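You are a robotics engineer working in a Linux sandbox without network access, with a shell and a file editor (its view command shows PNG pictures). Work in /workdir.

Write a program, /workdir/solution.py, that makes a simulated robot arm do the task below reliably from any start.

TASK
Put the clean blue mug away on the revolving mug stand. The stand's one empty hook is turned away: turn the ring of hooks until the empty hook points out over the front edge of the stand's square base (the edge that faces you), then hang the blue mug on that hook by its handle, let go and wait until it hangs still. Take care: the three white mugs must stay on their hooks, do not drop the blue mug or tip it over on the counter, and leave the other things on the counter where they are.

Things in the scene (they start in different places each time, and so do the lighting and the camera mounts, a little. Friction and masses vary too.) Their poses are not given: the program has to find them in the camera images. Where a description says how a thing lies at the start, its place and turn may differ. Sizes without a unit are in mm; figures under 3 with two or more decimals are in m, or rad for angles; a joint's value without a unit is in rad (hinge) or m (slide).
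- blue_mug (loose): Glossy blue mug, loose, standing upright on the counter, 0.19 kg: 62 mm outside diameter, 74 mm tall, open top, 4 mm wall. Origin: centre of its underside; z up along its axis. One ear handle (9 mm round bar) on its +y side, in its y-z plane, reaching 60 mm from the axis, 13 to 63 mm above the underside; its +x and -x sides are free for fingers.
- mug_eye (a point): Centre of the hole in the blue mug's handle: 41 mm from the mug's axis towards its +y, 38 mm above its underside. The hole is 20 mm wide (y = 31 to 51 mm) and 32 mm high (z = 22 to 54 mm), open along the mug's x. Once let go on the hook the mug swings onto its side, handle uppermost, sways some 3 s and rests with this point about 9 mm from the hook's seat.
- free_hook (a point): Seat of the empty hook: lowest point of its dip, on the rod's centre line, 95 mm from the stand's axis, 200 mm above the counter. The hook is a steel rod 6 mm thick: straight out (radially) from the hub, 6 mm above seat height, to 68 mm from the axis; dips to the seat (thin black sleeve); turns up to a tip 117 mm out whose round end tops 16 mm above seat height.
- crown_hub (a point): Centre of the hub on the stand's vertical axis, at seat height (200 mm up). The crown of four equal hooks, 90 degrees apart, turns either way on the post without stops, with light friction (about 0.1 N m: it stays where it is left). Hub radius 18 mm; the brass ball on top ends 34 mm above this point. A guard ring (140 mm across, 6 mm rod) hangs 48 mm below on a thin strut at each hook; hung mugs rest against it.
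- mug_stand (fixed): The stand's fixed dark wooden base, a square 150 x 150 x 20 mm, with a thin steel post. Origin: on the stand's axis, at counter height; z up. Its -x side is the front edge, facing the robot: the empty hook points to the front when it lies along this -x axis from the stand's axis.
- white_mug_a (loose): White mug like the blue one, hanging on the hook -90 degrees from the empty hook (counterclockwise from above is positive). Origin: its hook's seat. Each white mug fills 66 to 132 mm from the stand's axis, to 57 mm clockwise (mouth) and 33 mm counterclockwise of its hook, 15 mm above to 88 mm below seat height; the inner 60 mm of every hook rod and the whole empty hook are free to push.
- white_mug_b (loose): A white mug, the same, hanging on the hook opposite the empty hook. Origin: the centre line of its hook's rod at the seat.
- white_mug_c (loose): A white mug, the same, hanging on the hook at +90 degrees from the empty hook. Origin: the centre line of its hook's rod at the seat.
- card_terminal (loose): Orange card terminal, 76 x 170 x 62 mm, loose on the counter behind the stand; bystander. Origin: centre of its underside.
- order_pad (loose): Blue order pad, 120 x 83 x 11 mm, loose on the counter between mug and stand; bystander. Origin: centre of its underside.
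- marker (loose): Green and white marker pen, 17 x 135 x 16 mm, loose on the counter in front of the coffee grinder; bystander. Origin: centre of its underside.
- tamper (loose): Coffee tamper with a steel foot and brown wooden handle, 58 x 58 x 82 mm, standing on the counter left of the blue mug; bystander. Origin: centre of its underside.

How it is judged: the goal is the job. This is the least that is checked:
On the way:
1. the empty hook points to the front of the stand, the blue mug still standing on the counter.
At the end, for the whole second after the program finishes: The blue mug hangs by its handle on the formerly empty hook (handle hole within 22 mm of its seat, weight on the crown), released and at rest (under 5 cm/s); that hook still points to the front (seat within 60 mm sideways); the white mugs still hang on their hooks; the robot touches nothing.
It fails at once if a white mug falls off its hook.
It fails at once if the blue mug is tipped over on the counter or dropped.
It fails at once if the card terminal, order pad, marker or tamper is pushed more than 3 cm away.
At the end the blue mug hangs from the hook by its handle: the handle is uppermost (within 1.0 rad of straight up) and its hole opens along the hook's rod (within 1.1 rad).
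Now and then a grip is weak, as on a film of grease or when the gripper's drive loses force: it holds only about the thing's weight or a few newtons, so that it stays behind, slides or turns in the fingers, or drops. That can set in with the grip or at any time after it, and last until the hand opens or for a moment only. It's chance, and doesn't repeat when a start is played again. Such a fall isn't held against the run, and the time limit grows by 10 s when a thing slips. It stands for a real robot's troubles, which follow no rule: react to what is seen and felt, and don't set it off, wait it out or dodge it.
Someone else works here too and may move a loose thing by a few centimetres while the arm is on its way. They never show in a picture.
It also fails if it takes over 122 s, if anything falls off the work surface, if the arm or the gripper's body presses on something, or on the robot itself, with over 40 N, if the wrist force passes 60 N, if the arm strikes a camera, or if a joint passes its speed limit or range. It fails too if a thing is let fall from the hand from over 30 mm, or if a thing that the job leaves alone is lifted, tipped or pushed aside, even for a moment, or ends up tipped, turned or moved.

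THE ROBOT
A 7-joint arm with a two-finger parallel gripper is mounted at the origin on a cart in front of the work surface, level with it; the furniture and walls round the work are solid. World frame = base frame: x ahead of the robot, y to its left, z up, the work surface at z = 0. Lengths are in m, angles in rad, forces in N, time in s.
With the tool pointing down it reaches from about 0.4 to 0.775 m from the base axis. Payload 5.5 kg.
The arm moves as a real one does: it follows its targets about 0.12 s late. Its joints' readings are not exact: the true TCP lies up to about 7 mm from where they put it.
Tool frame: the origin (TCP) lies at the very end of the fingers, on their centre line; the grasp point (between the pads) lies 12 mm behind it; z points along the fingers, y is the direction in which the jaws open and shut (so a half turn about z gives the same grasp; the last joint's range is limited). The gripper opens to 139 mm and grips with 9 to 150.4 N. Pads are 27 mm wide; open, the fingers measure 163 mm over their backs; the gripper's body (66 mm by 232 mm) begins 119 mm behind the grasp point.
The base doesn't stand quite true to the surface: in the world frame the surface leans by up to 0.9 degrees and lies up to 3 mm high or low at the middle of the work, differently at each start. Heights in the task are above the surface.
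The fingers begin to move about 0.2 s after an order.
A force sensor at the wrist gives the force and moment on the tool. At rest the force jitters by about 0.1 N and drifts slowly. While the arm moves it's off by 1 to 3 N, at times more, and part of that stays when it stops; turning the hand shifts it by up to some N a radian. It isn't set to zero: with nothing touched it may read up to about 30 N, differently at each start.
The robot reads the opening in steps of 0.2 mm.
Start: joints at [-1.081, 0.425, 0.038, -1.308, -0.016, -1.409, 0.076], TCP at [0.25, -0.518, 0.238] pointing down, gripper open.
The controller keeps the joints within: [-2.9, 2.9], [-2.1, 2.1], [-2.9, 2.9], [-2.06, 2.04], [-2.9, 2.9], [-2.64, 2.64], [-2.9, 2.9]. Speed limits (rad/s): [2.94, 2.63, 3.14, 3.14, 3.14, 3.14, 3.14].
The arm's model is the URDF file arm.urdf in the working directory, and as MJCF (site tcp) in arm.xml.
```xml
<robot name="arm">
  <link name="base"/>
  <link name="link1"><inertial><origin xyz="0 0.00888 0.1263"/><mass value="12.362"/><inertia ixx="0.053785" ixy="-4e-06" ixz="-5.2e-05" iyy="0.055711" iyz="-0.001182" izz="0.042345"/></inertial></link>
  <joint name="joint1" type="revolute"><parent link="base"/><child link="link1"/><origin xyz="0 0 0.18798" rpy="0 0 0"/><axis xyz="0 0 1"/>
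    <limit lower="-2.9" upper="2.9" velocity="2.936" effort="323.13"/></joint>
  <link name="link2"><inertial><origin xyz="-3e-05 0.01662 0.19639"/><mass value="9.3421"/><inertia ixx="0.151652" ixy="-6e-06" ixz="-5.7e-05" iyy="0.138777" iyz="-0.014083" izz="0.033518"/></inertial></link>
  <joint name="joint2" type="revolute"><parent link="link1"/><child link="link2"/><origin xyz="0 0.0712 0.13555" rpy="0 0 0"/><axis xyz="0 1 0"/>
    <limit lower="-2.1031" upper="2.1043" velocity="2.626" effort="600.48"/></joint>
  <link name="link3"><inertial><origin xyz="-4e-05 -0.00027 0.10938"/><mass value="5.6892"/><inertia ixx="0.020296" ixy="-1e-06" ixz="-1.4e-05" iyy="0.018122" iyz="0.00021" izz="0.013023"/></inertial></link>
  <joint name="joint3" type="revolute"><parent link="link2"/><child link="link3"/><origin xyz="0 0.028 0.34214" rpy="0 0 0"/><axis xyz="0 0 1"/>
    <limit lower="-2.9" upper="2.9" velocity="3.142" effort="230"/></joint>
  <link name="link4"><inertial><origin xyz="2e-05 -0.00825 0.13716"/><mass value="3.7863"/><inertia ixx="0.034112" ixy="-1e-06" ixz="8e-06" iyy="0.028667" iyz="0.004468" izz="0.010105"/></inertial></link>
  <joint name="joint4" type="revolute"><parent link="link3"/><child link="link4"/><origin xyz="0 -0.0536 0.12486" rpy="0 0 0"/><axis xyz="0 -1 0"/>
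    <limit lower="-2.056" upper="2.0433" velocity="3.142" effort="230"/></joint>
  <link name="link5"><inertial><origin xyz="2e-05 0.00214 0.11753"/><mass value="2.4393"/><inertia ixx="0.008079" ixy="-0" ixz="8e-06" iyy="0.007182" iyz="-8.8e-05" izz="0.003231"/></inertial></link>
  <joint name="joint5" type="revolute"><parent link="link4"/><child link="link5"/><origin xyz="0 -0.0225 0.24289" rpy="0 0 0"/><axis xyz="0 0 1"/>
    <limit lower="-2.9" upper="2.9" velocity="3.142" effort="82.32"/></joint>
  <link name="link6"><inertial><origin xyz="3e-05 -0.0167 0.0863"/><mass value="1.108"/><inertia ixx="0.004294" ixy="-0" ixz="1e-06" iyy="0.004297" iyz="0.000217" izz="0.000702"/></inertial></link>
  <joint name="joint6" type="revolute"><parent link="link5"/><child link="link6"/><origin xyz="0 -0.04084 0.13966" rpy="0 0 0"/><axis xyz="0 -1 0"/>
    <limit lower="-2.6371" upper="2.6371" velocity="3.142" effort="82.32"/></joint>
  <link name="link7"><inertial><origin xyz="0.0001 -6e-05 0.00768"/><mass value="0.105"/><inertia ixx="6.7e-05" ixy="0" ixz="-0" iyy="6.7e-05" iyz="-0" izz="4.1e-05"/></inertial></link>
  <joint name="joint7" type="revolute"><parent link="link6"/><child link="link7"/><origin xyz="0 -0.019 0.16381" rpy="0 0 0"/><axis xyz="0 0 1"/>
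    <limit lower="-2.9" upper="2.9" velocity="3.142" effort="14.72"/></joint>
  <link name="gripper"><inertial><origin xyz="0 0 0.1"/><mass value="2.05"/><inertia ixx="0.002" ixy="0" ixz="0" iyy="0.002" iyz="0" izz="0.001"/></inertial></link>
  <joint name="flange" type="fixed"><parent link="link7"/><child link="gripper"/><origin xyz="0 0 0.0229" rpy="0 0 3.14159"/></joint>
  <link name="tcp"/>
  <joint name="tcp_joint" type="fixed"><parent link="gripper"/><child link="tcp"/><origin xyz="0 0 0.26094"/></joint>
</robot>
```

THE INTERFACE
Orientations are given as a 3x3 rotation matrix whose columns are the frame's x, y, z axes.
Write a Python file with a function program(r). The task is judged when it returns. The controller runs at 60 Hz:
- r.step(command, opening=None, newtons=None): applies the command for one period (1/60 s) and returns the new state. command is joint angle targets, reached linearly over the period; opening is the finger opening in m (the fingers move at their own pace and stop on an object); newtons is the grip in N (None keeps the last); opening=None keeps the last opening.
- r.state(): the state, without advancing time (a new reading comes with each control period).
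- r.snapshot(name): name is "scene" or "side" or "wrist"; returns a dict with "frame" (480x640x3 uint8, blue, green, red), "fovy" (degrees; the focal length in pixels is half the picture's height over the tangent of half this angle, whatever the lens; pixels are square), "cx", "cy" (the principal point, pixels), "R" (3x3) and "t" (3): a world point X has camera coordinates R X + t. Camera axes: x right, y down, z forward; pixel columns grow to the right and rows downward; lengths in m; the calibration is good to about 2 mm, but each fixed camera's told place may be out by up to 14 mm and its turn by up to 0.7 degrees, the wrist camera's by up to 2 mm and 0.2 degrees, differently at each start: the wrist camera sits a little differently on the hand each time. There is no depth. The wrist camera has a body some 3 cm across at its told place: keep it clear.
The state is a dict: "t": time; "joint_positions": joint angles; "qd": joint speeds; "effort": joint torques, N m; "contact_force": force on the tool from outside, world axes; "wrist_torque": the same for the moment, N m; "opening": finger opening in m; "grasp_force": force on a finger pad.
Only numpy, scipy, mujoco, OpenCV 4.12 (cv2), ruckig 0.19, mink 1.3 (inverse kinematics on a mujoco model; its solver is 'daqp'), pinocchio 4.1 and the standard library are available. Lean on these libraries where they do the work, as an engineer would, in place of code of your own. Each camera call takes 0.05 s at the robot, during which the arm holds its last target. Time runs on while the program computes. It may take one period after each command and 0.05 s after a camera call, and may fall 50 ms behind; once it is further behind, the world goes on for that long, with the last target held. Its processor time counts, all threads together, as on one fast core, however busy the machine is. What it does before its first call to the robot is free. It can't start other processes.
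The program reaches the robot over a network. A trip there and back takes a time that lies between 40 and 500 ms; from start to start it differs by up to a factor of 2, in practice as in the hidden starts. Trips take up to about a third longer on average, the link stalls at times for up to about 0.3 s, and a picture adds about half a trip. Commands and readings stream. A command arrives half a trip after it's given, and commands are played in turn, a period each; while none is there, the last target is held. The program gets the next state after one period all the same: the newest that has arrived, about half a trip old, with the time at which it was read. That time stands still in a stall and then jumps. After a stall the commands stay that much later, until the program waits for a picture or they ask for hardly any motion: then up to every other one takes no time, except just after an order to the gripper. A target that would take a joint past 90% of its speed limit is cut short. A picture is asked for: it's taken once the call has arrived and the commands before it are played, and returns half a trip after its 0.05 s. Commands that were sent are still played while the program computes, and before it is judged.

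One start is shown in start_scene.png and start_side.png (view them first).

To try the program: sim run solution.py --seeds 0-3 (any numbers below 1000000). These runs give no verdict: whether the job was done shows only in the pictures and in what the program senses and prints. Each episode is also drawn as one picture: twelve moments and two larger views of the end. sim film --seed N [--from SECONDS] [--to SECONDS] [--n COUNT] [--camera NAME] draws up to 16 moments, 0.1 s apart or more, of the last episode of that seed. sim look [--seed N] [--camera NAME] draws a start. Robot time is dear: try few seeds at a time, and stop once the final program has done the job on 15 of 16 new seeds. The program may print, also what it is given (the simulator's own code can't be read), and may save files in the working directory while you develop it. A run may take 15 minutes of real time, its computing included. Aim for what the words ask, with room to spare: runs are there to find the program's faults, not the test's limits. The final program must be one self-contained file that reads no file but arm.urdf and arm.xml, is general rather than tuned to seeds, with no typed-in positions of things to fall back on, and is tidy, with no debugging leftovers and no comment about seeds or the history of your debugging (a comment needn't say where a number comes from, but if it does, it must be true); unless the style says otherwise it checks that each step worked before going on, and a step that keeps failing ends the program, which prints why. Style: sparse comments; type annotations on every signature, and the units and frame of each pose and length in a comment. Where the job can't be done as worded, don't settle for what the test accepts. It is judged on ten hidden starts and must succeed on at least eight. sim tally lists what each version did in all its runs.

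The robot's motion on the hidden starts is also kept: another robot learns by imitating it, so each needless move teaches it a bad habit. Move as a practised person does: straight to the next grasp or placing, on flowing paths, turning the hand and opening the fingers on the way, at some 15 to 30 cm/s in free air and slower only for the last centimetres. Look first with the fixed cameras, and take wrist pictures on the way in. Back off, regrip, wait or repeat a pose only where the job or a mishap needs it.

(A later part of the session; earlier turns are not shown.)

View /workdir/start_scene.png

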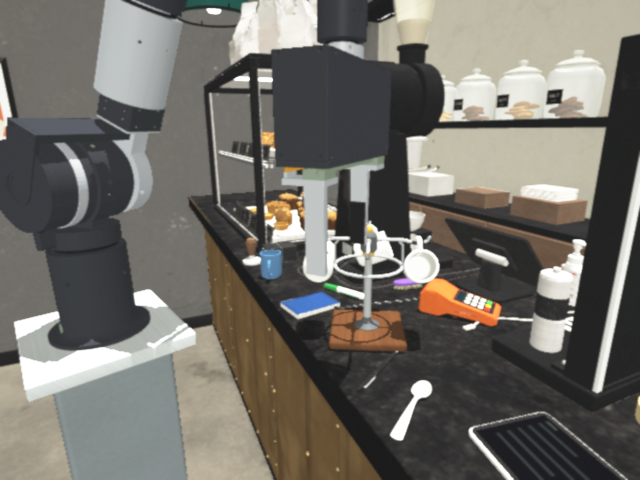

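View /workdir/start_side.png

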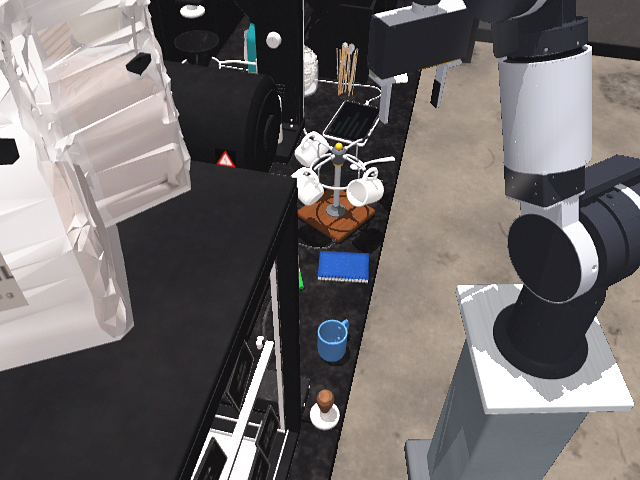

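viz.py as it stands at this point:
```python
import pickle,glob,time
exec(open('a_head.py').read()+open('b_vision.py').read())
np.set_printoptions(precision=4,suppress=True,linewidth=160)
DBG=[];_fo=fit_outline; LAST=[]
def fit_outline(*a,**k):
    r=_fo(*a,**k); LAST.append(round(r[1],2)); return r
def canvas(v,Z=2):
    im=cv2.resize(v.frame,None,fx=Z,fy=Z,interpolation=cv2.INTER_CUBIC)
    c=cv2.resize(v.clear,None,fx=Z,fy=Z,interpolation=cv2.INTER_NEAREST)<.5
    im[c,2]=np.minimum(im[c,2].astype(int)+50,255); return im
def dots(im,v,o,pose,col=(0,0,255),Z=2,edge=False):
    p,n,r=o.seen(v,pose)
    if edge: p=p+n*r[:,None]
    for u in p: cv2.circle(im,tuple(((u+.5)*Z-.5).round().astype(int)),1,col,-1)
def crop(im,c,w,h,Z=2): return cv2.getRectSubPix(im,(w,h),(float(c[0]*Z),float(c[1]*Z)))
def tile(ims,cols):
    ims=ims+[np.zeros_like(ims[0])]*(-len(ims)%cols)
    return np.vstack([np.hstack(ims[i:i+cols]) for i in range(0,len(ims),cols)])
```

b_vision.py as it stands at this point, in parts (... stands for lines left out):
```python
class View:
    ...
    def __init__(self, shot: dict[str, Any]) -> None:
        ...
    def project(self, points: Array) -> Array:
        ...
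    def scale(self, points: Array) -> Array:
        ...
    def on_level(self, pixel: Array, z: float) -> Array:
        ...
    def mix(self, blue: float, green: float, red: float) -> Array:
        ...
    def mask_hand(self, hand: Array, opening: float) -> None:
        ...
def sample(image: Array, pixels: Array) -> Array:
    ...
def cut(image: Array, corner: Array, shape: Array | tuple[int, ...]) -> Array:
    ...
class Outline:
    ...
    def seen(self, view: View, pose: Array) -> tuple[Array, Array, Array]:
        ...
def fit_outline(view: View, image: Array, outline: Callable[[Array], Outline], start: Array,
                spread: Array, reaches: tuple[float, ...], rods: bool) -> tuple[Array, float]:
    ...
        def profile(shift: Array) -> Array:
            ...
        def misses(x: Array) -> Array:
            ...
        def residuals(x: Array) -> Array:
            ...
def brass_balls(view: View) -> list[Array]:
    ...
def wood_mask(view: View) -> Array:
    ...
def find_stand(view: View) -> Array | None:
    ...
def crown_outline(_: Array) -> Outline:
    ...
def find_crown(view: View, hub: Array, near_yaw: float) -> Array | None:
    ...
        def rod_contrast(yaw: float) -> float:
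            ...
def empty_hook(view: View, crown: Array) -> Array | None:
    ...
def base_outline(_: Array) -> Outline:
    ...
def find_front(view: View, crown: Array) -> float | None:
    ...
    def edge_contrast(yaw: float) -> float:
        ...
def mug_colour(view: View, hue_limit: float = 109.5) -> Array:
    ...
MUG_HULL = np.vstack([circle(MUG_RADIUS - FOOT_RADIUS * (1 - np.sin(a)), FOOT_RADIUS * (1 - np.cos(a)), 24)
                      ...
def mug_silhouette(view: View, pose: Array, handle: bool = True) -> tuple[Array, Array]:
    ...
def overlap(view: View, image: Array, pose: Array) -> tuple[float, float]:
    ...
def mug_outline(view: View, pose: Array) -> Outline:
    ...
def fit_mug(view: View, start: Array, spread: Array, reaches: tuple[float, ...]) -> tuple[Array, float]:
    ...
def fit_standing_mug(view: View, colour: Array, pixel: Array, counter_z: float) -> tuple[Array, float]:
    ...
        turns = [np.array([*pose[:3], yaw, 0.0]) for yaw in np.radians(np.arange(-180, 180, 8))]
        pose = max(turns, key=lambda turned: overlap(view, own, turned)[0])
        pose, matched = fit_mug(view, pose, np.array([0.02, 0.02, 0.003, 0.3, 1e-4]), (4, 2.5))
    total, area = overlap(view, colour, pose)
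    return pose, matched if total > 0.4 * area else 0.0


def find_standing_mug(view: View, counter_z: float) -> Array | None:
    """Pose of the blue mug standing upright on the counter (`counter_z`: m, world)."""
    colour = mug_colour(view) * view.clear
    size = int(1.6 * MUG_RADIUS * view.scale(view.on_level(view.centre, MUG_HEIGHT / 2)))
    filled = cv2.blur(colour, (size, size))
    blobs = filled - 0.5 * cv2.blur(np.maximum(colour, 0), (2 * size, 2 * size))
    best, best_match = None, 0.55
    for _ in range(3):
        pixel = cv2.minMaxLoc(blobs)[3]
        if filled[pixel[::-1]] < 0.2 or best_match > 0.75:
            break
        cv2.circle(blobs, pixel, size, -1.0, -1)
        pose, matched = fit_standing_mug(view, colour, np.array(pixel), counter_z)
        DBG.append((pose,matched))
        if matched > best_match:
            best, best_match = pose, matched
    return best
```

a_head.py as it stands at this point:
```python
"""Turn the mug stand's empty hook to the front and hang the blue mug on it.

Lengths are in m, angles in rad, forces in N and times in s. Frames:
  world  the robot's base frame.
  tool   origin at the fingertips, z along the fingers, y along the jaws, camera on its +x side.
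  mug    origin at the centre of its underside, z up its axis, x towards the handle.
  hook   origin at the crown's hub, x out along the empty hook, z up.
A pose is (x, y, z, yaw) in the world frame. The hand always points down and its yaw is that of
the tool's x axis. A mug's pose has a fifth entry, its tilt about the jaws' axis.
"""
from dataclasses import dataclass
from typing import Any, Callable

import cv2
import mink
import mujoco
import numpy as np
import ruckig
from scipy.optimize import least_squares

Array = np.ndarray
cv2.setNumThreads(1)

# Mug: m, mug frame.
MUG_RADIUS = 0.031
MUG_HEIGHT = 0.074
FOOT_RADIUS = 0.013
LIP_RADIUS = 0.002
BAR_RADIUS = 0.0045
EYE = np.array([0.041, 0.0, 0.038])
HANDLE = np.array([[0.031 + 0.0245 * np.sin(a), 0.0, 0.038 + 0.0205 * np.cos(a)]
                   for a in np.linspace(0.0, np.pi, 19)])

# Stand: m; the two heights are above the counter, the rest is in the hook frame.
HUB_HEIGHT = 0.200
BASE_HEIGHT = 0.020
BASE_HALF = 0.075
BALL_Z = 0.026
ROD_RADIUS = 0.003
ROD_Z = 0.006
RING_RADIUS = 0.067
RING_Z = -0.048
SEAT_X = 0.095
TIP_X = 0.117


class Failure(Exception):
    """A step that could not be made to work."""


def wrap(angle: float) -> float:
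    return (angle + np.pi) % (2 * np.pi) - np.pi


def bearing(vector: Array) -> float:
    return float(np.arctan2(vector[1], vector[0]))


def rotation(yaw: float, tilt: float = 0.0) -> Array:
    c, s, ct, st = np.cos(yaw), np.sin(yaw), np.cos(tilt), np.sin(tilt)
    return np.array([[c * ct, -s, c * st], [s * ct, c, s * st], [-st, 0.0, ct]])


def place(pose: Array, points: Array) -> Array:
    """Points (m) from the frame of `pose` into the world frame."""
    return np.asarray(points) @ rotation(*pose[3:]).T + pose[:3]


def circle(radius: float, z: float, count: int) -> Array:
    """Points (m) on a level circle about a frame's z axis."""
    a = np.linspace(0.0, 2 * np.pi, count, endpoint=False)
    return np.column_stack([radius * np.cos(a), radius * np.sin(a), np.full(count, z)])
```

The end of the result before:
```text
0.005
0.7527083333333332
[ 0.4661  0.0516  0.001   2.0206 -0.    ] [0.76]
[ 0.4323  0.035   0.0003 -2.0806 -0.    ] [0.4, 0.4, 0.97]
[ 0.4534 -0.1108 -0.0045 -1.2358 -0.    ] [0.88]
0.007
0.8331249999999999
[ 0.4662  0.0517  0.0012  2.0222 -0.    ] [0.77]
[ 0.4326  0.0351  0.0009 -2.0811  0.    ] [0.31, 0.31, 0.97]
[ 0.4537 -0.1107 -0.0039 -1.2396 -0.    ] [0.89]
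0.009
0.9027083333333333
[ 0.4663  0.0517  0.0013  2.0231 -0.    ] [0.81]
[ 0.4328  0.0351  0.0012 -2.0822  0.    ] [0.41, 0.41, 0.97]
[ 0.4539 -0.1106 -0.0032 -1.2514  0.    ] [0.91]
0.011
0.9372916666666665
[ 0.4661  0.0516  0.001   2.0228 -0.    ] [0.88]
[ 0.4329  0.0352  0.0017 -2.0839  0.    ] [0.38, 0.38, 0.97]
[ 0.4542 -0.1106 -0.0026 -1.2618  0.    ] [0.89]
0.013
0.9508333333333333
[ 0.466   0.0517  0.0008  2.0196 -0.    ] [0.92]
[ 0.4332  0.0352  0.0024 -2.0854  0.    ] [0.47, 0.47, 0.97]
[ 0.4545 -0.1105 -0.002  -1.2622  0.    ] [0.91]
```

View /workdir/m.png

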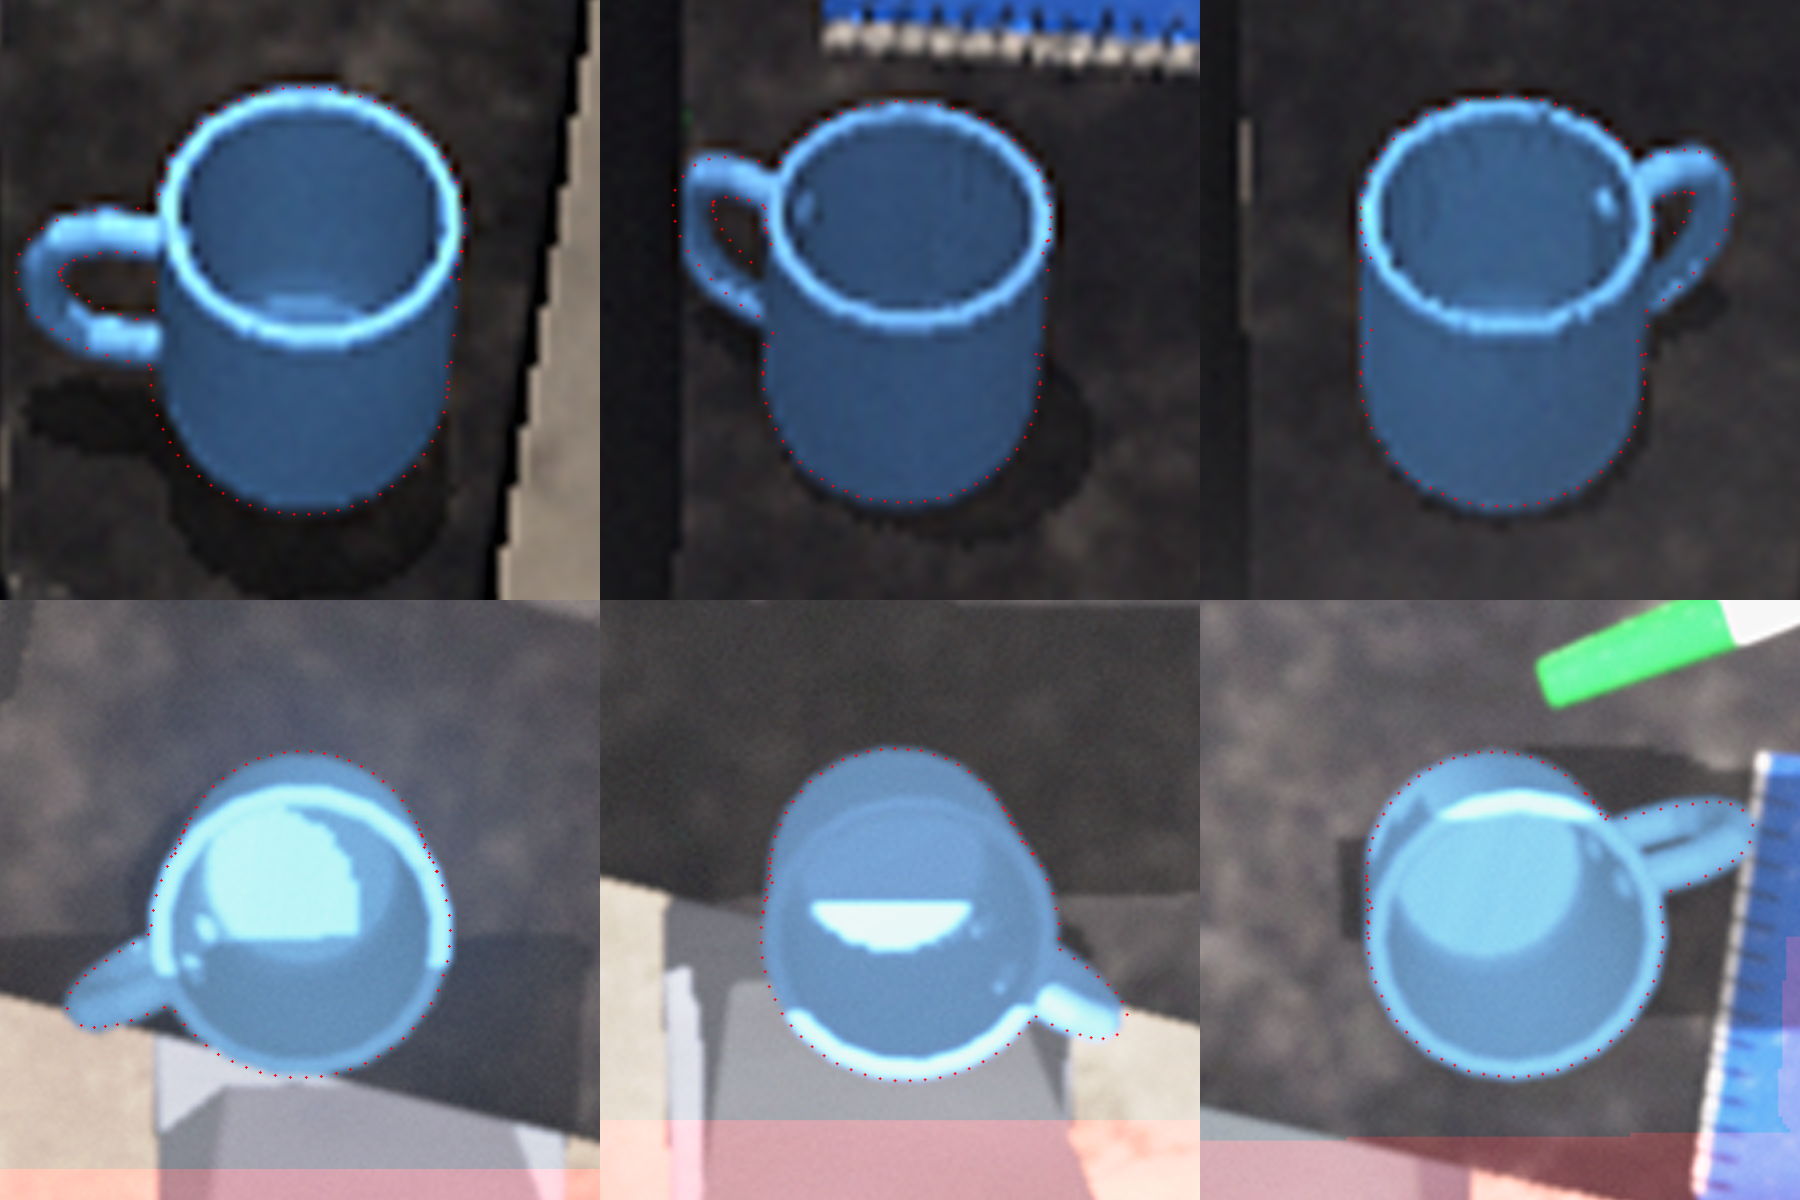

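```bash
cd /workdir; sed -i "s/^FOOT_RADIUS = .*/FOOT_RADIUS = 0.012/" a_head.py; sed -i '/DBG/d' b_vision.py
python - <<'E'
s=open('b_vision.py').read()
s=s.replace('''def find_standing_mug(view: View, counter_z: float) -> Array | None:
    """Pose of the blue mug standing upright on the counter (`counter_z`: m, world)."""''','''def find_standing_mug(view: View, counter_z: float) -> Array | None:
    """Pose of the blue mug standing upright on the counter (`counter_z`: m, world)."""''')
s=s.replace('''    best, best_match = None, 0.55
    for _ in range(3):''','''    best, best_match = None, 0.62
    for _ in range(6):''').replace("best_match > 0.75","best_match > 0.8")
open('b_vision.py','w').write(s)
E
cat > c_motion.py <<'E'

@dataclass
class Leg:
    """A straight move of the hand to pose `goal`, or one along `curve` (0 to 1 -> pose)."""
    goal: Array
    speed: float = 0.28  # m/s
    blend: float = 0.0  # s before its end at which the next leg sets in
    opening: float | None = None  # m, ordered as the leg sets in
    curve: Callable[[float], Array] | None = None

    def steps(self, start: Array) -> Array:
        """The change of pose in each control period."""
        curve = self.curve or (lambda u: start + u * (self.goal - start))
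        coarse = np.diff([curve(u) for u in np.linspace(0.0, 1.0, 17)], axis=0)
        length = np.linalg.norm(coarse[:, :3], axis=1).sum() + 1e-4
        turn = np.abs(coarse[:, 3]).sum() + 1e-4
        limits = np.minimum(np.array([self.speed, 0.9, 6.0]) / length, TURN_LIMITS / turn)
        order, profile = ruckig.InputParameter(1), ruckig.Trajectory(1)
        order.target_position = [1.0]
        order.max_velocity, order.max_acceleration, order.max_jerk = ([limit] for limit in limits)
        ruckig.Ruckig(1).calculate(order, profile)
        times = np.linspace(0.0, profile.duration, int(profile.duration / PERIOD) + 2)
        return np.diff([curve(profile.at_time(t)[0][0]) for t in times], axis=0)


class Arm:
    """The robot with its hand pointing down; `pose` is the hand's last commanded pose."""

    def __init__(self, robot: Any) -> None:
        model = mujoco.MjModel.from_xml_path("arm.xml")
        self.joints = mink.Configuration(model)
        self.reach = mink.FrameTask("tcp", "site", position_cost=1.0, orientation_cost=0.5)
        self.elbow_up = mink.PostureTask(model, cost=[0, 0, 0.02, 0, 0, 0, 0], gain=0.02)
        self.elbow_up.set_target(np.zeros(model.nq))
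        self.limits = [mink.ConfigurationLimit(model, min_distance_from_limits=0.02),
                       mink.VelocityLimit(model, {model.joint(i).name: 2.3 for i in range(model.nq)})]
        self.robot = robot
        self.state = robot.state()
        self.joints.update(np.array(self.state["joint_positions"]))
        tool = self.joints.get_transform_frame_to_world("tcp", "site").as_matrix()
        self.pose = np.append(tool[:3, 3], bearing(tool[:3, 0]))

    def send(self, pose: Array, opening: float | None = None) -> None:
        down = mink.SO3.from_matrix(rotation(pose[3]) @ np.diag([1.0, -1.0, -1.0]))
        self.reach.set_target(mink.SE3.from_rotation_and_translation(down, pose[:3]))
        speeds = mink.solve_ik(self.joints, [self.reach, self.elbow_up], PERIOD, "daqp",
                               damping=1e-6, limits=self.limits)
        self.joints.integrate_inplace(speeds, PERIOD)
        self.pose = pose
        self.state = self.robot.step(self.joints.q, opening=opening,
                                     newtons=None if opening is None else GRIP)

    def hold(self, seconds: float, opening: float | None = None) -> None:
        for tick in range(max(round(seconds / PERIOD), 1)):
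            self.send(self.pose, opening if tick == 0 else None)

    def glide(self, legs: list[Leg], alarm: Callable[[], bool] | None = None) -> bool:
        """Run the legs as one flowing move. If `alarm` goes off, brake and return False."""
        steps, openings = np.zeros((0, 4)), {}
        start, first = self.pose, 0
        for leg in legs:
            own = leg.steps(start)
            steps = np.pad(steps, ((0, max(first + len(own) - len(steps), 0)), (0, 0)))
            steps[first:first + len(own)] += own
            if leg.opening is not None:
                openings[first] = leg.opening
            start, first = leg.goal, first + max(len(own) - round(leg.blend / PERIOD), 0)
        for tick, step in enumerate(steps):
            self.send(self.pose + step, openings.get(tick))
            if alarm is not None and alarm():
                for share in np.linspace(1.0, 0.0, 9)[1:]:
                    self.send(self.pose + share * step)
                return False
        return True

    def look(self, camera: str) -> View:
        if camera == "wrist":
            self.hold(0.1)
        view = View(self.robot.snapshot(camera))
        self.state = self.robot.state()
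        if camera == "wrist":
            view.mask_hand(self.pose, self.state["opening"])
        return view

    def bump_alarm(self, newtons: float) -> Callable[[], bool]:
        """A test for the wrist force having changed by `newtons` from now."""
        rest = np.array(self.state["contact_force"])
        return lambda: bool(np.linalg.norm(self.state["contact_force"] - rest) > newtons)

    def holds_mug(self) -> bool:
        return abs(self.state["opening"] - 2 * MUG_RADIUS) < 0.007

E
cat >> a_head.py <<'E'
E
python - <<'E'
s=open('a_head.py').read()
s=s.replace('''

class Failure''','''
# Robot.
PERIOD = 1 / 60
TURN_LIMITS = np.array([2.0, 6.0, 40.0])  # hand yaw: rad/s, rad/s^2, rad/s^3
WRIST_RANGE = 2.75  # rad of hand yaw either side of the arm's own bearing
SHUT_HALF = np.array([0.0135, 0.012])  # m, half section of the shut fingertips, tool x and y
OPEN = 0.092  # m
GRIP = 25.0  # N

# Plan: m.
PUSH_X = 0.085  # fingertips on the hook, hook frame
PUSH_Z = -0.014
CLEAR_Z = 0.05  # fingertips above everything on the crown, hook frame
HOVER_Z = 0.105  # fingertips above the counter for the last look at the mug
GRASP_Z = 0.028  # fingertips above the mug's underside
CARRY_Z = 0.125  # fingertips above the counter between mug and stand
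CARRY_REACH = 0.43  # fingertips from the robot's axis there, clear of the counter's tall things
# Way of the handle's eye on to the hook, hook frame: before the tip, at it, over the seat, seated.
THREAD = np.array([[0.150, -0.001, 0.012], [TIP_X, -0.001, 0.011],
                   [SEAT_X + 0.002, -0.001, 0.002], [SEAT_X + 0.002, -0.001, -0.010]])
FRONT_TOLERANCE = 0.09  # rad
TRIES = 4


class Failure''',1)
open('a_head.py','w').write(s)
E
cat > d_task.py <<'E'

def wrist_yaw(point: Array, yaw: float) -> float:
    """The hand yaw closest to `yaw` that the wrist can take at `point` (m, world)."""
    return bearing(point) + float(np.clip(wrap(yaw - bearing(point)), -WRIST_RANGE, WRIST_RANGE))


def survey(arm: Arm) -> tuple[Array, Array]:
    """Rough hub position (m, world) and mug pose from the fixed cameras."""
    hub = mug = None
    for camera in ("side", "scene") * 2:
        view = arm.look(camera)
        hub = find_stand(view) if hub is None else hub
        mug = find_standing_mug(view, 0.0) if mug is None else mug
        if hub is not None and mug is not None:
            return hub, mug
    raise Failure(f"the fixed cameras do not show the {'stand' if hub is None else 'blue mug'}")


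def inspect_stand(arm: Arm, hub: Array) -> tuple[Array, float]:
    """Move over the stand; return the empty hook's pose and the yaw of the stand's front."""
    back = bearing(arm.pose[:3] - hub)
    yaw = wrist_yaw(hub, bearing(hub) + wrap(back + np.pi - bearing(hub)) / 2)
    for attempt in range(TRIES):
        over = place(np.append(hub, back), [0.085 - 0.02 * attempt, 0.0, 0.095])
        arm.glide([Leg(np.append(over, yaw), opening=0.0)])
        view = arm.look("wrist")
        crown = find_crown(view, hub, 0.0)
        if crown is not None:
            hook, front = empty_hook(view, crown), find_front(view, crown)
            if hook is not None and front is not None:
                return hook, front
    raise Failure("cannot make out the empty hook and the stand's front")


def push_pose(hook: Array, angle: float, sense: float, yaw: float, gap: float) -> Array:
    """Hand pose with the shut fingers `gap` (m) behind the hook when it points along `angle`."""
    across = np.abs([np.sin(angle - yaw), np.cos(angle - yaw)]) @ SHUT_HALF
    offset = [PUSH_X, -sense * (across + ROD_RADIUS + gap), PUSH_Z]
    return np.append(place(np.append(hook[:3], angle), offset), yaw)


def turn_crown(arm: Arm, hook: Array, front: float) -> tuple[Array, list[Leg]]:
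    """Push the empty hook to the front; return its pose and the move that leaves it."""
    yaw, leave = arm.pose[3], []
    for _ in range(TRIES):
        start, turn = hook[3], wrap(front - hook[3])
        if abs(turn) < FRONT_TOLERANCE:
            return hook, leave
        sense = float(np.sign(turn))

        def sweep(u: float) -> Array:
            return push_pose(hook, start + u * turn, sense, yaw, 0.011 * (1 - u))

        above = sweep(0.0) + [0, 0, CLEAR_Z - PUSH_Z, 0]
        done = arm.glide(leave + [Leg(above, blend=0.3, opening=0.0), Leg(sweep(0.0), 0.2, 0.12),
                                  Leg(sweep(1.0), 0.14, curve=sweep)], arm.bump_alarm(14.0))
        away = rotation(front) @ [0.0, -sense * 0.005 * done, 0.0]
        leave = [Leg(np.array([*(arm.pose[:2] + away[:2]), hook[2] + CLEAR_Z, yaw]), blend=0.22)]
        view = arm.look("wrist")
        seen = find_crown(view, hook[:3], front)
        if seen is None or not done:
            arm.glide(leave)
            seen, leave = inspect_stand(arm, hook[:3])[0], []
        hook = seen
    raise Failure("the empty hook does not come to the front")


def passage(hook: Array, start: Array, goal: Array, opening: float | None = None) -> Leg:
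    """A bow from hand pose `start` to `goal`, low and near the robot half way."""
    middle = (start + goal) / 2
    bulge = np.zeros(4)
    bulge[:2] = middle[:2] * min(CARRY_REACH / np.hypot(*middle[:2]) - 1, 0.0)
    bulge[2] = min(hook[2] - HUB_HEIGHT + CARRY_Z + 0.04 - middle[2], 0.0)
    return Leg(goal, opening=opening,
               curve=lambda u: start + u * (goal - start) + 4 * u * (1 - u) * bulge)


def hover_pose(mug: Array, yaw: float | None = None) -> Array:
    """Hand pose over the mug, camera on the handle's side, keeping to the side of `yaw`."""
    wanted = wrist_yaw(mug, mug[3])
    if yaw is not None and abs(wanted - yaw) > np.pi:
        other = bearing(mug) + np.sign(yaw - wanted) * WRIST_RANGE
        wanted = other if abs(wrap(other - mug[3])) < 0.55 else wanted
    return np.array([mug[0], mug[1], mug[2] + HOVER_Z, wanted])


def relative(hand: Array, mug: Array) -> Array:
    """The mug's pose in a frame at the fingertips with the hand's yaw and z up."""
    return np.array([*rotation(-hand[3]) @ (mug[:3] - hand[:3]), wrap(mug[3] - hand[3]), mug[4]])


def held_pose(hand: Array, grasp: Array) -> Array:
    return np.array([*place(hand, grasp[:3]), hand[3] + grasp[3], grasp[4]])


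def grasp_mug(arm: Arm, counter_z: float) -> Array:
    """From above the mug, take it by its sides; return its pose relative to the hand."""
    for _ in range(2 * TRIES):
        mug = find_standing_mug(arm.look("wrist"), counter_z)
        if mug is None:
            raise Failure("lost sight of the blue mug")
        over = hover_pose(mug, arm.pose[3])
        if np.linalg.norm(over[:2] - arm.pose[:2]) > 0.055 or abs(over[3] - arm.pose[3]) > 0.8:
            arm.glide([Leg(over)])
            continue
        down = over + [0, 0, GRASP_Z - HOVER_Z, 0]
        if arm.glide([Leg(over, blend=0.25), Leg(down, 0.15)], arm.bump_alarm(10.0)):
            arm.hold(0.2, opening=0.0)
            for _ in range(120):
                arm.hold(PERIOD)
                if arm.state["grasp_force"] > 0.5 * GRIP or arm.state["opening"] < 0.05:
                    break
            if arm.holds_mug():
                return relative(arm.pose, mug)
        arm.hold(0.45, opening=OPEN)
        arm.glide([Leg(over)])
    raise Failure("cannot grasp the blue mug")


def hang_pose(hook: Array, grasp: Array, eye: Array) -> Array:
    """Hand pose that puts the handle's eye at `eye` (m, hook frame), the mug clockwise of it."""
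    yaw = wrist_yaw(hook, hook[3] + np.pi / 2 - grasp[3])
    return np.append(place(hook, eye) - rotation(yaw) @ place(grasp, EYE), yaw)


def program(r: Any) -> None:
    arm = Arm(r)
    hub, mug = survey(arm)
    hook, front = inspect_stand(arm, hub)
    print('hook',hook,front)
    hook, leave = turn_crown(arm, hook, front)
    print('turned',hook)
    mug[2] = counter_z = hook[2] - HUB_HEIGHT
    arm.glide(leave + [passage(hook, leave[-1].goal, hover_pose(mug), OPEN)])
    grasp = grasp_mug(arm, counter_z)
    print('grasp',grasp)
    lifted = arm.pose + [0, 0, 0.05, 0]
    ok=arm.glide([Leg(lifted, blend=0.3), passage(hook, lifted, hang_pose(hook, grasp, THREAD[0]))], lambda: not arm.holds_mug())
    view = arm.look("wrist")
    hook = find_crown(view, hook[:3], hook[3])
    m,k=fit_mug(view, held_pose(arm.pose, grasp), np.array([.003,.003,.003,.1,.05]), (8,4,2.5))
    print('pre',hook,relative(arm.pose,m),k)
    grasp=relative(arm.pose,m)
    legs=[Leg(hang_pose(hook, grasp, eye), v, b) for eye,v,b in zip(THREAD,(.1,.07,.05,.04),(.2,.2,.15,0))]
    print(arm.glide(legs, arm.bump_alarm(8.0)))
    view = arm.look("wrist")
    hook = find_crown(view, hook[:3], hook[3])
    m,k=fit_mug(view, held_pose(arm.pose, grasp), np.array([.003,.003,.003,.1,.05]), (8,4,2.5))
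    print('seat',hook,relative(arm.pose,m),k)
    arm.hold(0.4, opening=OPEN)
    arm.glide([Leg(np.array([*arm.pose[:2], hook[2]+CLEAR_Z+.01, arm.pose[3]]))])
    for i in range(9): view=arm.look("wrist")
    print(find_crown(view, hook[:3], hook[3]))
E
cat > z_log.py <<'E'

import pickle as _pk, time as _tm
np.set_printoptions(precision=4,suppress=True,linewidth=160)
_program=program; _LOG={'steps':[],'views':[]}
class _R:
    def __init__(s,r): s.r=r
    def state(s): return s.r.state()
    def snapshot(s,n):
        p=s.r.snapshot(n); _LOG['last']=p; return p
    def step(s,q,opening=None,newtons=None):
        st=s.r.step(q,opening=opening,newtons=newtons); _LOG['steps'].append((np.array(q),opening,st)); return st
_look=Arm.look
def _l(self,c):
    v=_look(self,c); _LOG['views'].append(dict(_LOG['last'],cam=c,cmd=self.pose.copy(),opening=self.state['opening'],time=self.state['t'],n=len(_LOG['steps']))); return v
Arm.look=_l
def program(r):
    try: _program(_R(r))
    finally:
        f=f'data/r{_tm.time_ns()//1000%10**11}.pkl'; _pk.dump(_LOG,open(f,'wb')); print(f,[round(v['time'],1) for v in _LOG['views']])
E
cat > build.sh <<'E'
cat a_head.py b_vision.py c_motion.py d_task.py > solution.py; cat solution.py z_log.py > dev.py
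E
sh build.sh; sim run dev.py --seeds 1
```

```text
seed 1: ran (22.97 s)
  peaks (forces smoothed over 0.04 s; joint_speed as a share of its limit): {'wrist_N': 3.91, 'joint_speed': 0.53}
  printed:
    hook [ 0.4455 -0.3777  0.2007  4.1448] 2.528577753389996
    turned [ 0.4455 -0.3779  0.2021  2.533 ]
    grasp [ 0.     0.    -0.028  0.     0.   ]
    pre [ 0.4493 -0.3781  0.2035  2.5314] [-0.0009  0.0014 -0.0277 -0.0031 -0.0147] 0.9591836734693877
    True
    seat [ 0.4491 -0.3779  0.2022  2.5303] [-0.0008  0.0009 -0.0274 -0.0051 -0.011 ] 0.8837209302325582
    [ 0.4495 -0.3778  0.2016  2.5121]
    data/r14684394364.pkl [0.3, 2.0, 5.1, 8.2, 13.3, 15.4, 17.1, 17.6, 18.2, 18.7, 19.2, 19.9, 20.5, 21.0, 21.5]
seed 1 drawn, picture: /workdir/pics/film_5_1.png
1 run
```

View /workdir/pics/film_5_1.png

```bash
cd /workdir; python -c "
from viz import *
L=pickle.load(open('data/r14684394364.pkl','rb'))
cv2.imwrite('m.png',tile([v['frame'][:340] for v in L['views'][1:13]],3))
for q,o,s in L['steps'][::1]:
    if 8.9<s['t']<10.9 or 13.5<s['t']<17 or o is not None:
        if o is not None or round(s['t']*60)%4==0: print(round(s['t'],2),o,round(s['opening'],4),round(s['grasp_force'],1),s['contact_force'].round(1),s['wrist_torque'].round(2))
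"; sim film --seed 1 --from 15.4 --to 17.2 --camera scene
```

View /workdir/m.png

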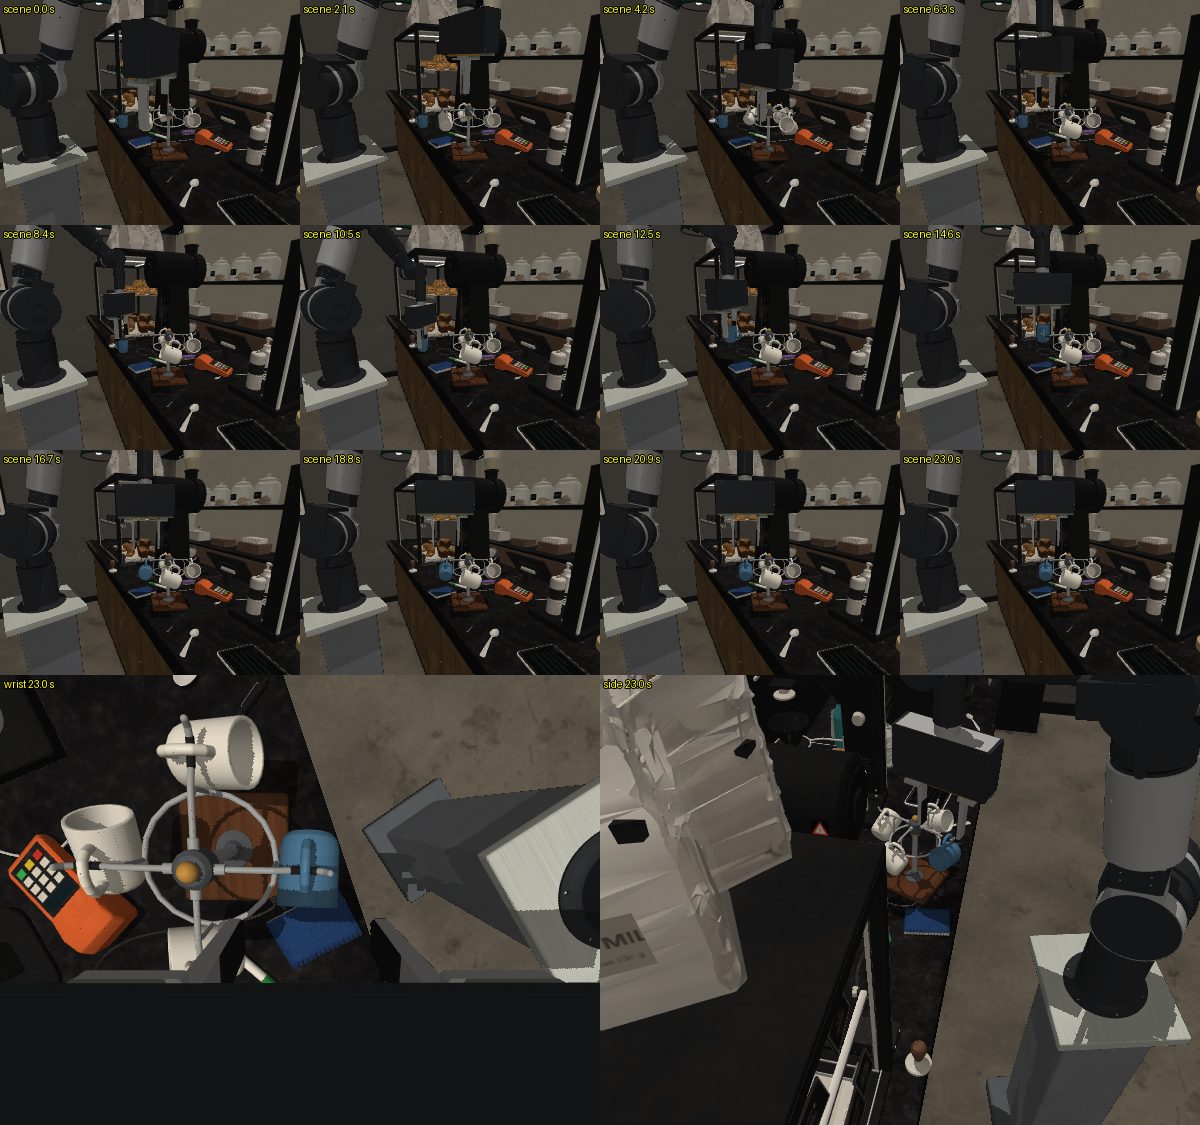

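```text
0.33 0.0 0.1387 0.0 [ 0.6 -4.2 -2. ] [-0.   -0.01  0.  ]
2.03 0.0 0.0005 0.0 [ 2.8  0.8 -1.9] [0.03 0.01 0.02]
5.6 0.092 0.0005 0.0 [ 2.5  1.4 -3.7] [0.05 0.02 0.03]
8.93 None 0.092 0.0 [-6.3  4.5 -1.4] [0.05 0.04 0.08]
8.99 None 0.092 0.0 [-4.9  4.3 -0.7] [ 0.08 -0.08  0.08]
9.01 None 0.092 0.0 [-5.5  4.4 -1.4] [ 0.06 -0.06  0.07]
9.07 None 0.092 0.0 [-6.   4.  -1.5] [0.03 0.03 0.08]
9.13 None 0.092 0.0 [-6.2  4.4 -1.3] [0.03 0.03 0.08]
9.17 0.0 0.092 0.0 [-5.9  4.1 -1.9] [0.02 0.03 0.08]
9.2 None 0.092 0.0 [-5.1  4.4 -1.1] [0.02 0.03 0.08]
9.27 None 0.092 0.0 [-5.6  4.5 -2. ] [0.02 0.02 0.08]
9.33 None 0.092 0.0 [-5.7  3.9 -2. ] [0.03 0.01 0.08]
9.4 None 0.092 0.0 [-5.8  4.4 -3.5] [0.03 0.01 0.08]
9.47 None 0.092 0.0 [-6.   4.6 -3.6] [0.03 0.03 0.08]
9.53 None 0.092 0.0 [-6.2  4.2 -3.3] [0.02 0.04 0.07]
9.67 None 0.092 0.0 [-5.4  4.2 -1.9] [0.03 0.   0.07]
9.73 None 0.0856 0.0 [-5.5  4.2 -1.6] [0.03 0.01 0.09]
9.79 None 0.0718 0.0 [-5.6  4.1 -1.6] [0.03 0.02 0.08]
9.81 None 0.0672 0.0 [-5.5  4.1 -1.7] [0.03 0.02 0.07]
9.88 None 0.0598 25.0 [-5.6  4.4 -2.8] [ 0.04 -0.02  0.07]
9.93 None 0.0598 25.0 [-5.7  4.3 -0.8] [0.04 0.02 0.09]
9.99 None 0.0598 25.0 [-5.9  4.2 -1. ] [0.05 0.01 0.08]
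10.01 None 0.0598 25.0 [-5.6  4.3 -1. ] [0.05 0.01 0.08]
10.13 None 0.0598 25.0 [-5.6  4.9 -0.6] [ 0.25 -0.04  0.08]
10.13 None 0.0598 25.0 [-5.6  4.9 -0.6] [ 0.25 -0.04  0.08]
10.2 None 0.0598 25.0 [-5.4  4.8 -0.5] [ 0.26 -0.03  0.09]
10.32 None 0.0598 25.0 [-4.1  4.1 -4.3] [ 0.04 -0.16  0.08]
10.4 None 0.0598 25.0 [-6.3  4.2 -4.6] [-0.01  0.14  0.09]
10.47 None 0.0598 25.0 [-5.3  4.  -5.6] [ 0.02 -0.02  0.08]
10.53 None 0.0598 25.0 [-6.   3.3 -5.9] [0.01 0.04 0.08]
10.59 None 0.0598 25.0 [-5.1  4.1 -5.2] [0.02 0.02 0.08]
10.67 None 0.0598 25.0 [-6.1  4.2 -3.4] [ 0.02 -0.    0.08]
10.73 None 0.0598 25.0 [-5.7  4.7 -3.1] [ 0.09 -0.02  0.1 ]
10.8 None 0.0598 25.0 [-5.8  6.2 -2.7] [ 0.13 -0.04  0.1 ]
10.87 None 0.0598 25.0 [-6.9  5.6 -3.6] [0.13 0.08 0.09]
13.53 None 0.0598 25.0 [-4.5 -4.7 -3.7] [ 0.02 -0.01  0.01]
13.72 None 0.0598 25.0 [-4.5 -4.7 -4.2] [0.01 0.01 0.02]
13.79 None 0.0598 25.0 [-5.1 -4.3 -4.3] [0.07 0.09 0.02]
13.81 None 0.0598 25.0 [-5.1 -4.6 -4.4] [0.08 0.1  0.02]
13.87 None 0.0598 25.0 [-4.9 -4.2 -3.9] [0.07 0.09 0.01]
13.93 None 0.0598 25.0 [-5.  -4.4 -3.5] [0.03 0.03 0.01]
13.99 None 0.0598 25.0 [-4.1 -4.7 -3.6] [ 0.03 -0.01  0.02]
14.01 None 0.0598 25.0 [-4.3 -5.2 -3.8] [ 0.03 -0.01  0.01]
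14.07 None 0.0598 25.0 [-4.3 -4.7 -4.1] [ 0.01 -0.01  0.03]
14.12 None 0.0598 25.0 [-4.4 -4.6 -4.2] [0.03 0.01 0.01]
14.2 None 0.0598 25.0 [-4.3 -4.8 -3.3] [ 0.02 -0.    0.02]
14.27 None 0.0598 25.0 [-3.8 -5.8 -3.1] [-0.07 -0.13  0.01]
14.32 None 0.0598 25.0 [-4.5 -4.8 -4. ] [-0.02 -0.06  0.02]
14.39 None 0.0598 25.0 [-5.2 -4.4 -3.8] [0.07 0.07 0.02]
14.4 None 0.0598 25.0 [-5.1 -4.3 -3.6] [0.05 0.06 0.01]
14.41 None 0.0598 25.0 [-5.2 -4.2 -3.8] [0.05 0.04 0.01]
14.47 None 0.0598 25.0 [-4.8 -4.1 -3.7] [ 0.01 -0.03  0.02]
14.53 None 0.0598 25.0 [-5.1 -4.3 -3.9] [0.04 0.03 0.02]
14.6 None 0.0598 25.0 [-4.4 -4.4 -4.2] [0.02 0.   0.01]
14.68 None 0.0598 25.0 [-4.2 -4.7 -4.2] [ 0.01 -0.01  0.01]
14.72 None 0.0598 25.0 [-4.8 -4.8 -3.9] [ 0.01 -0.01  0.02]
14.79 None 0.0598 25.0 [-3.9 -5.4 -3.8] [-0.02 -0.04  0.01]
14.81 None 0.0598 25.0 [-4.2 -5.3 -4.1] [-0.04 -0.05  0.02]
14.88 None 0.0598 25.0 [-3.8 -5.4 -3.3] [-0.03 -0.09  0.02]
15.38 0.092 0.0598 25.0 [-4.5 -5.  -4.1] [ 0.01 -0.01  0.02]
15.39 None 0.0598 25.0 [-4.6 -4.9 -3.9] [ 0.01 -0.01  0.01]
15.41 None 0.0598 25.0 [-4.5 -4.9 -4. ] [ 0.01 -0.    0.01]
15.47 None 0.0598 25.0 [-4.5 -4.9 -4. ] [ 0.02 -0.    0.02]
15.53 None 0.0598 25.0 [-4.5 -4.8 -3.9] [ 0.   -0.02  0.01]
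15.53 None 0.0598 25.0 [-4.5 -4.8 -4. ] [ 0.   -0.01  0.02]
15.53 None 0.0598 25.0 [-4.5 -4.8 -4. ] [ 0.   -0.01  0.02]
15.53 None 0.0598 25.0 [-4.5 -4.8 -4. ] [ 0.   -0.01  0.02]
15.53 None 0.0598 25.0 [-4.5 -4.8 -4. ] [ 0.   -0.01  0.02]
15.6 None 0.0598 25.0 [-4.6 -5.  -4.1] [0.02 0.   0.02]
15.67 None 0.0598 25.0 [-4.6 -4.9 -4.1] [ 0.02 -0.01  0.02]
15.73 None 0.0598 25.0 [-4.4 -4.7 -4.1] [ 0.01 -0.01  0.02]
15.8 None 0.0598 25.0 [-4.4 -4.9 -4.1] [ 0.01 -0.    0.01]
15.87 None 0.0619 0.0 [-4.5 -5.2 -1.6] [-0.01  0.    0.02]
15.93 None 0.0736 0.0 [-4.6 -4.7 -2. ] [-0.    0.01  0.02]
15.99 None 0.0869 0.0 [-4.4 -5.  -2. ] [0.01 0.01 0.02]
16.01 None 0.0886 0.0 [-4.6 -5.  -1.9] [ 0.   -0.    0.02]
16.07 None 0.0911 0.0 [-4.5 -4.8 -2. ] [ 0.   -0.    0.02]
16.12 None 0.0918 0.0 [-4.7 -4.7 -1.9] [ 0.01 -0.    0.01]
16.2 None 0.092 0.0 [-4.7 -4.9 -2. ] [ 0.   -0.    0.01]
16.27 None 0.092 0.0 [-4.2 -4.7 -3.2] [-0.02 -0.03  0.01]
16.32 None 0.092 0.0 [-4.4 -4.4 -3.7] [0.01 0.01 0.02]
16.39 None 0.092 0.0 [-4.3 -4.3 -4. ] [0.02 0.01 0.01]
16.41 None 0.092 0.0 [-4.5 -4.7 -4.2] [0.01 0.01 0.02]
picture: /workdir/pics/part_0_1.png
```

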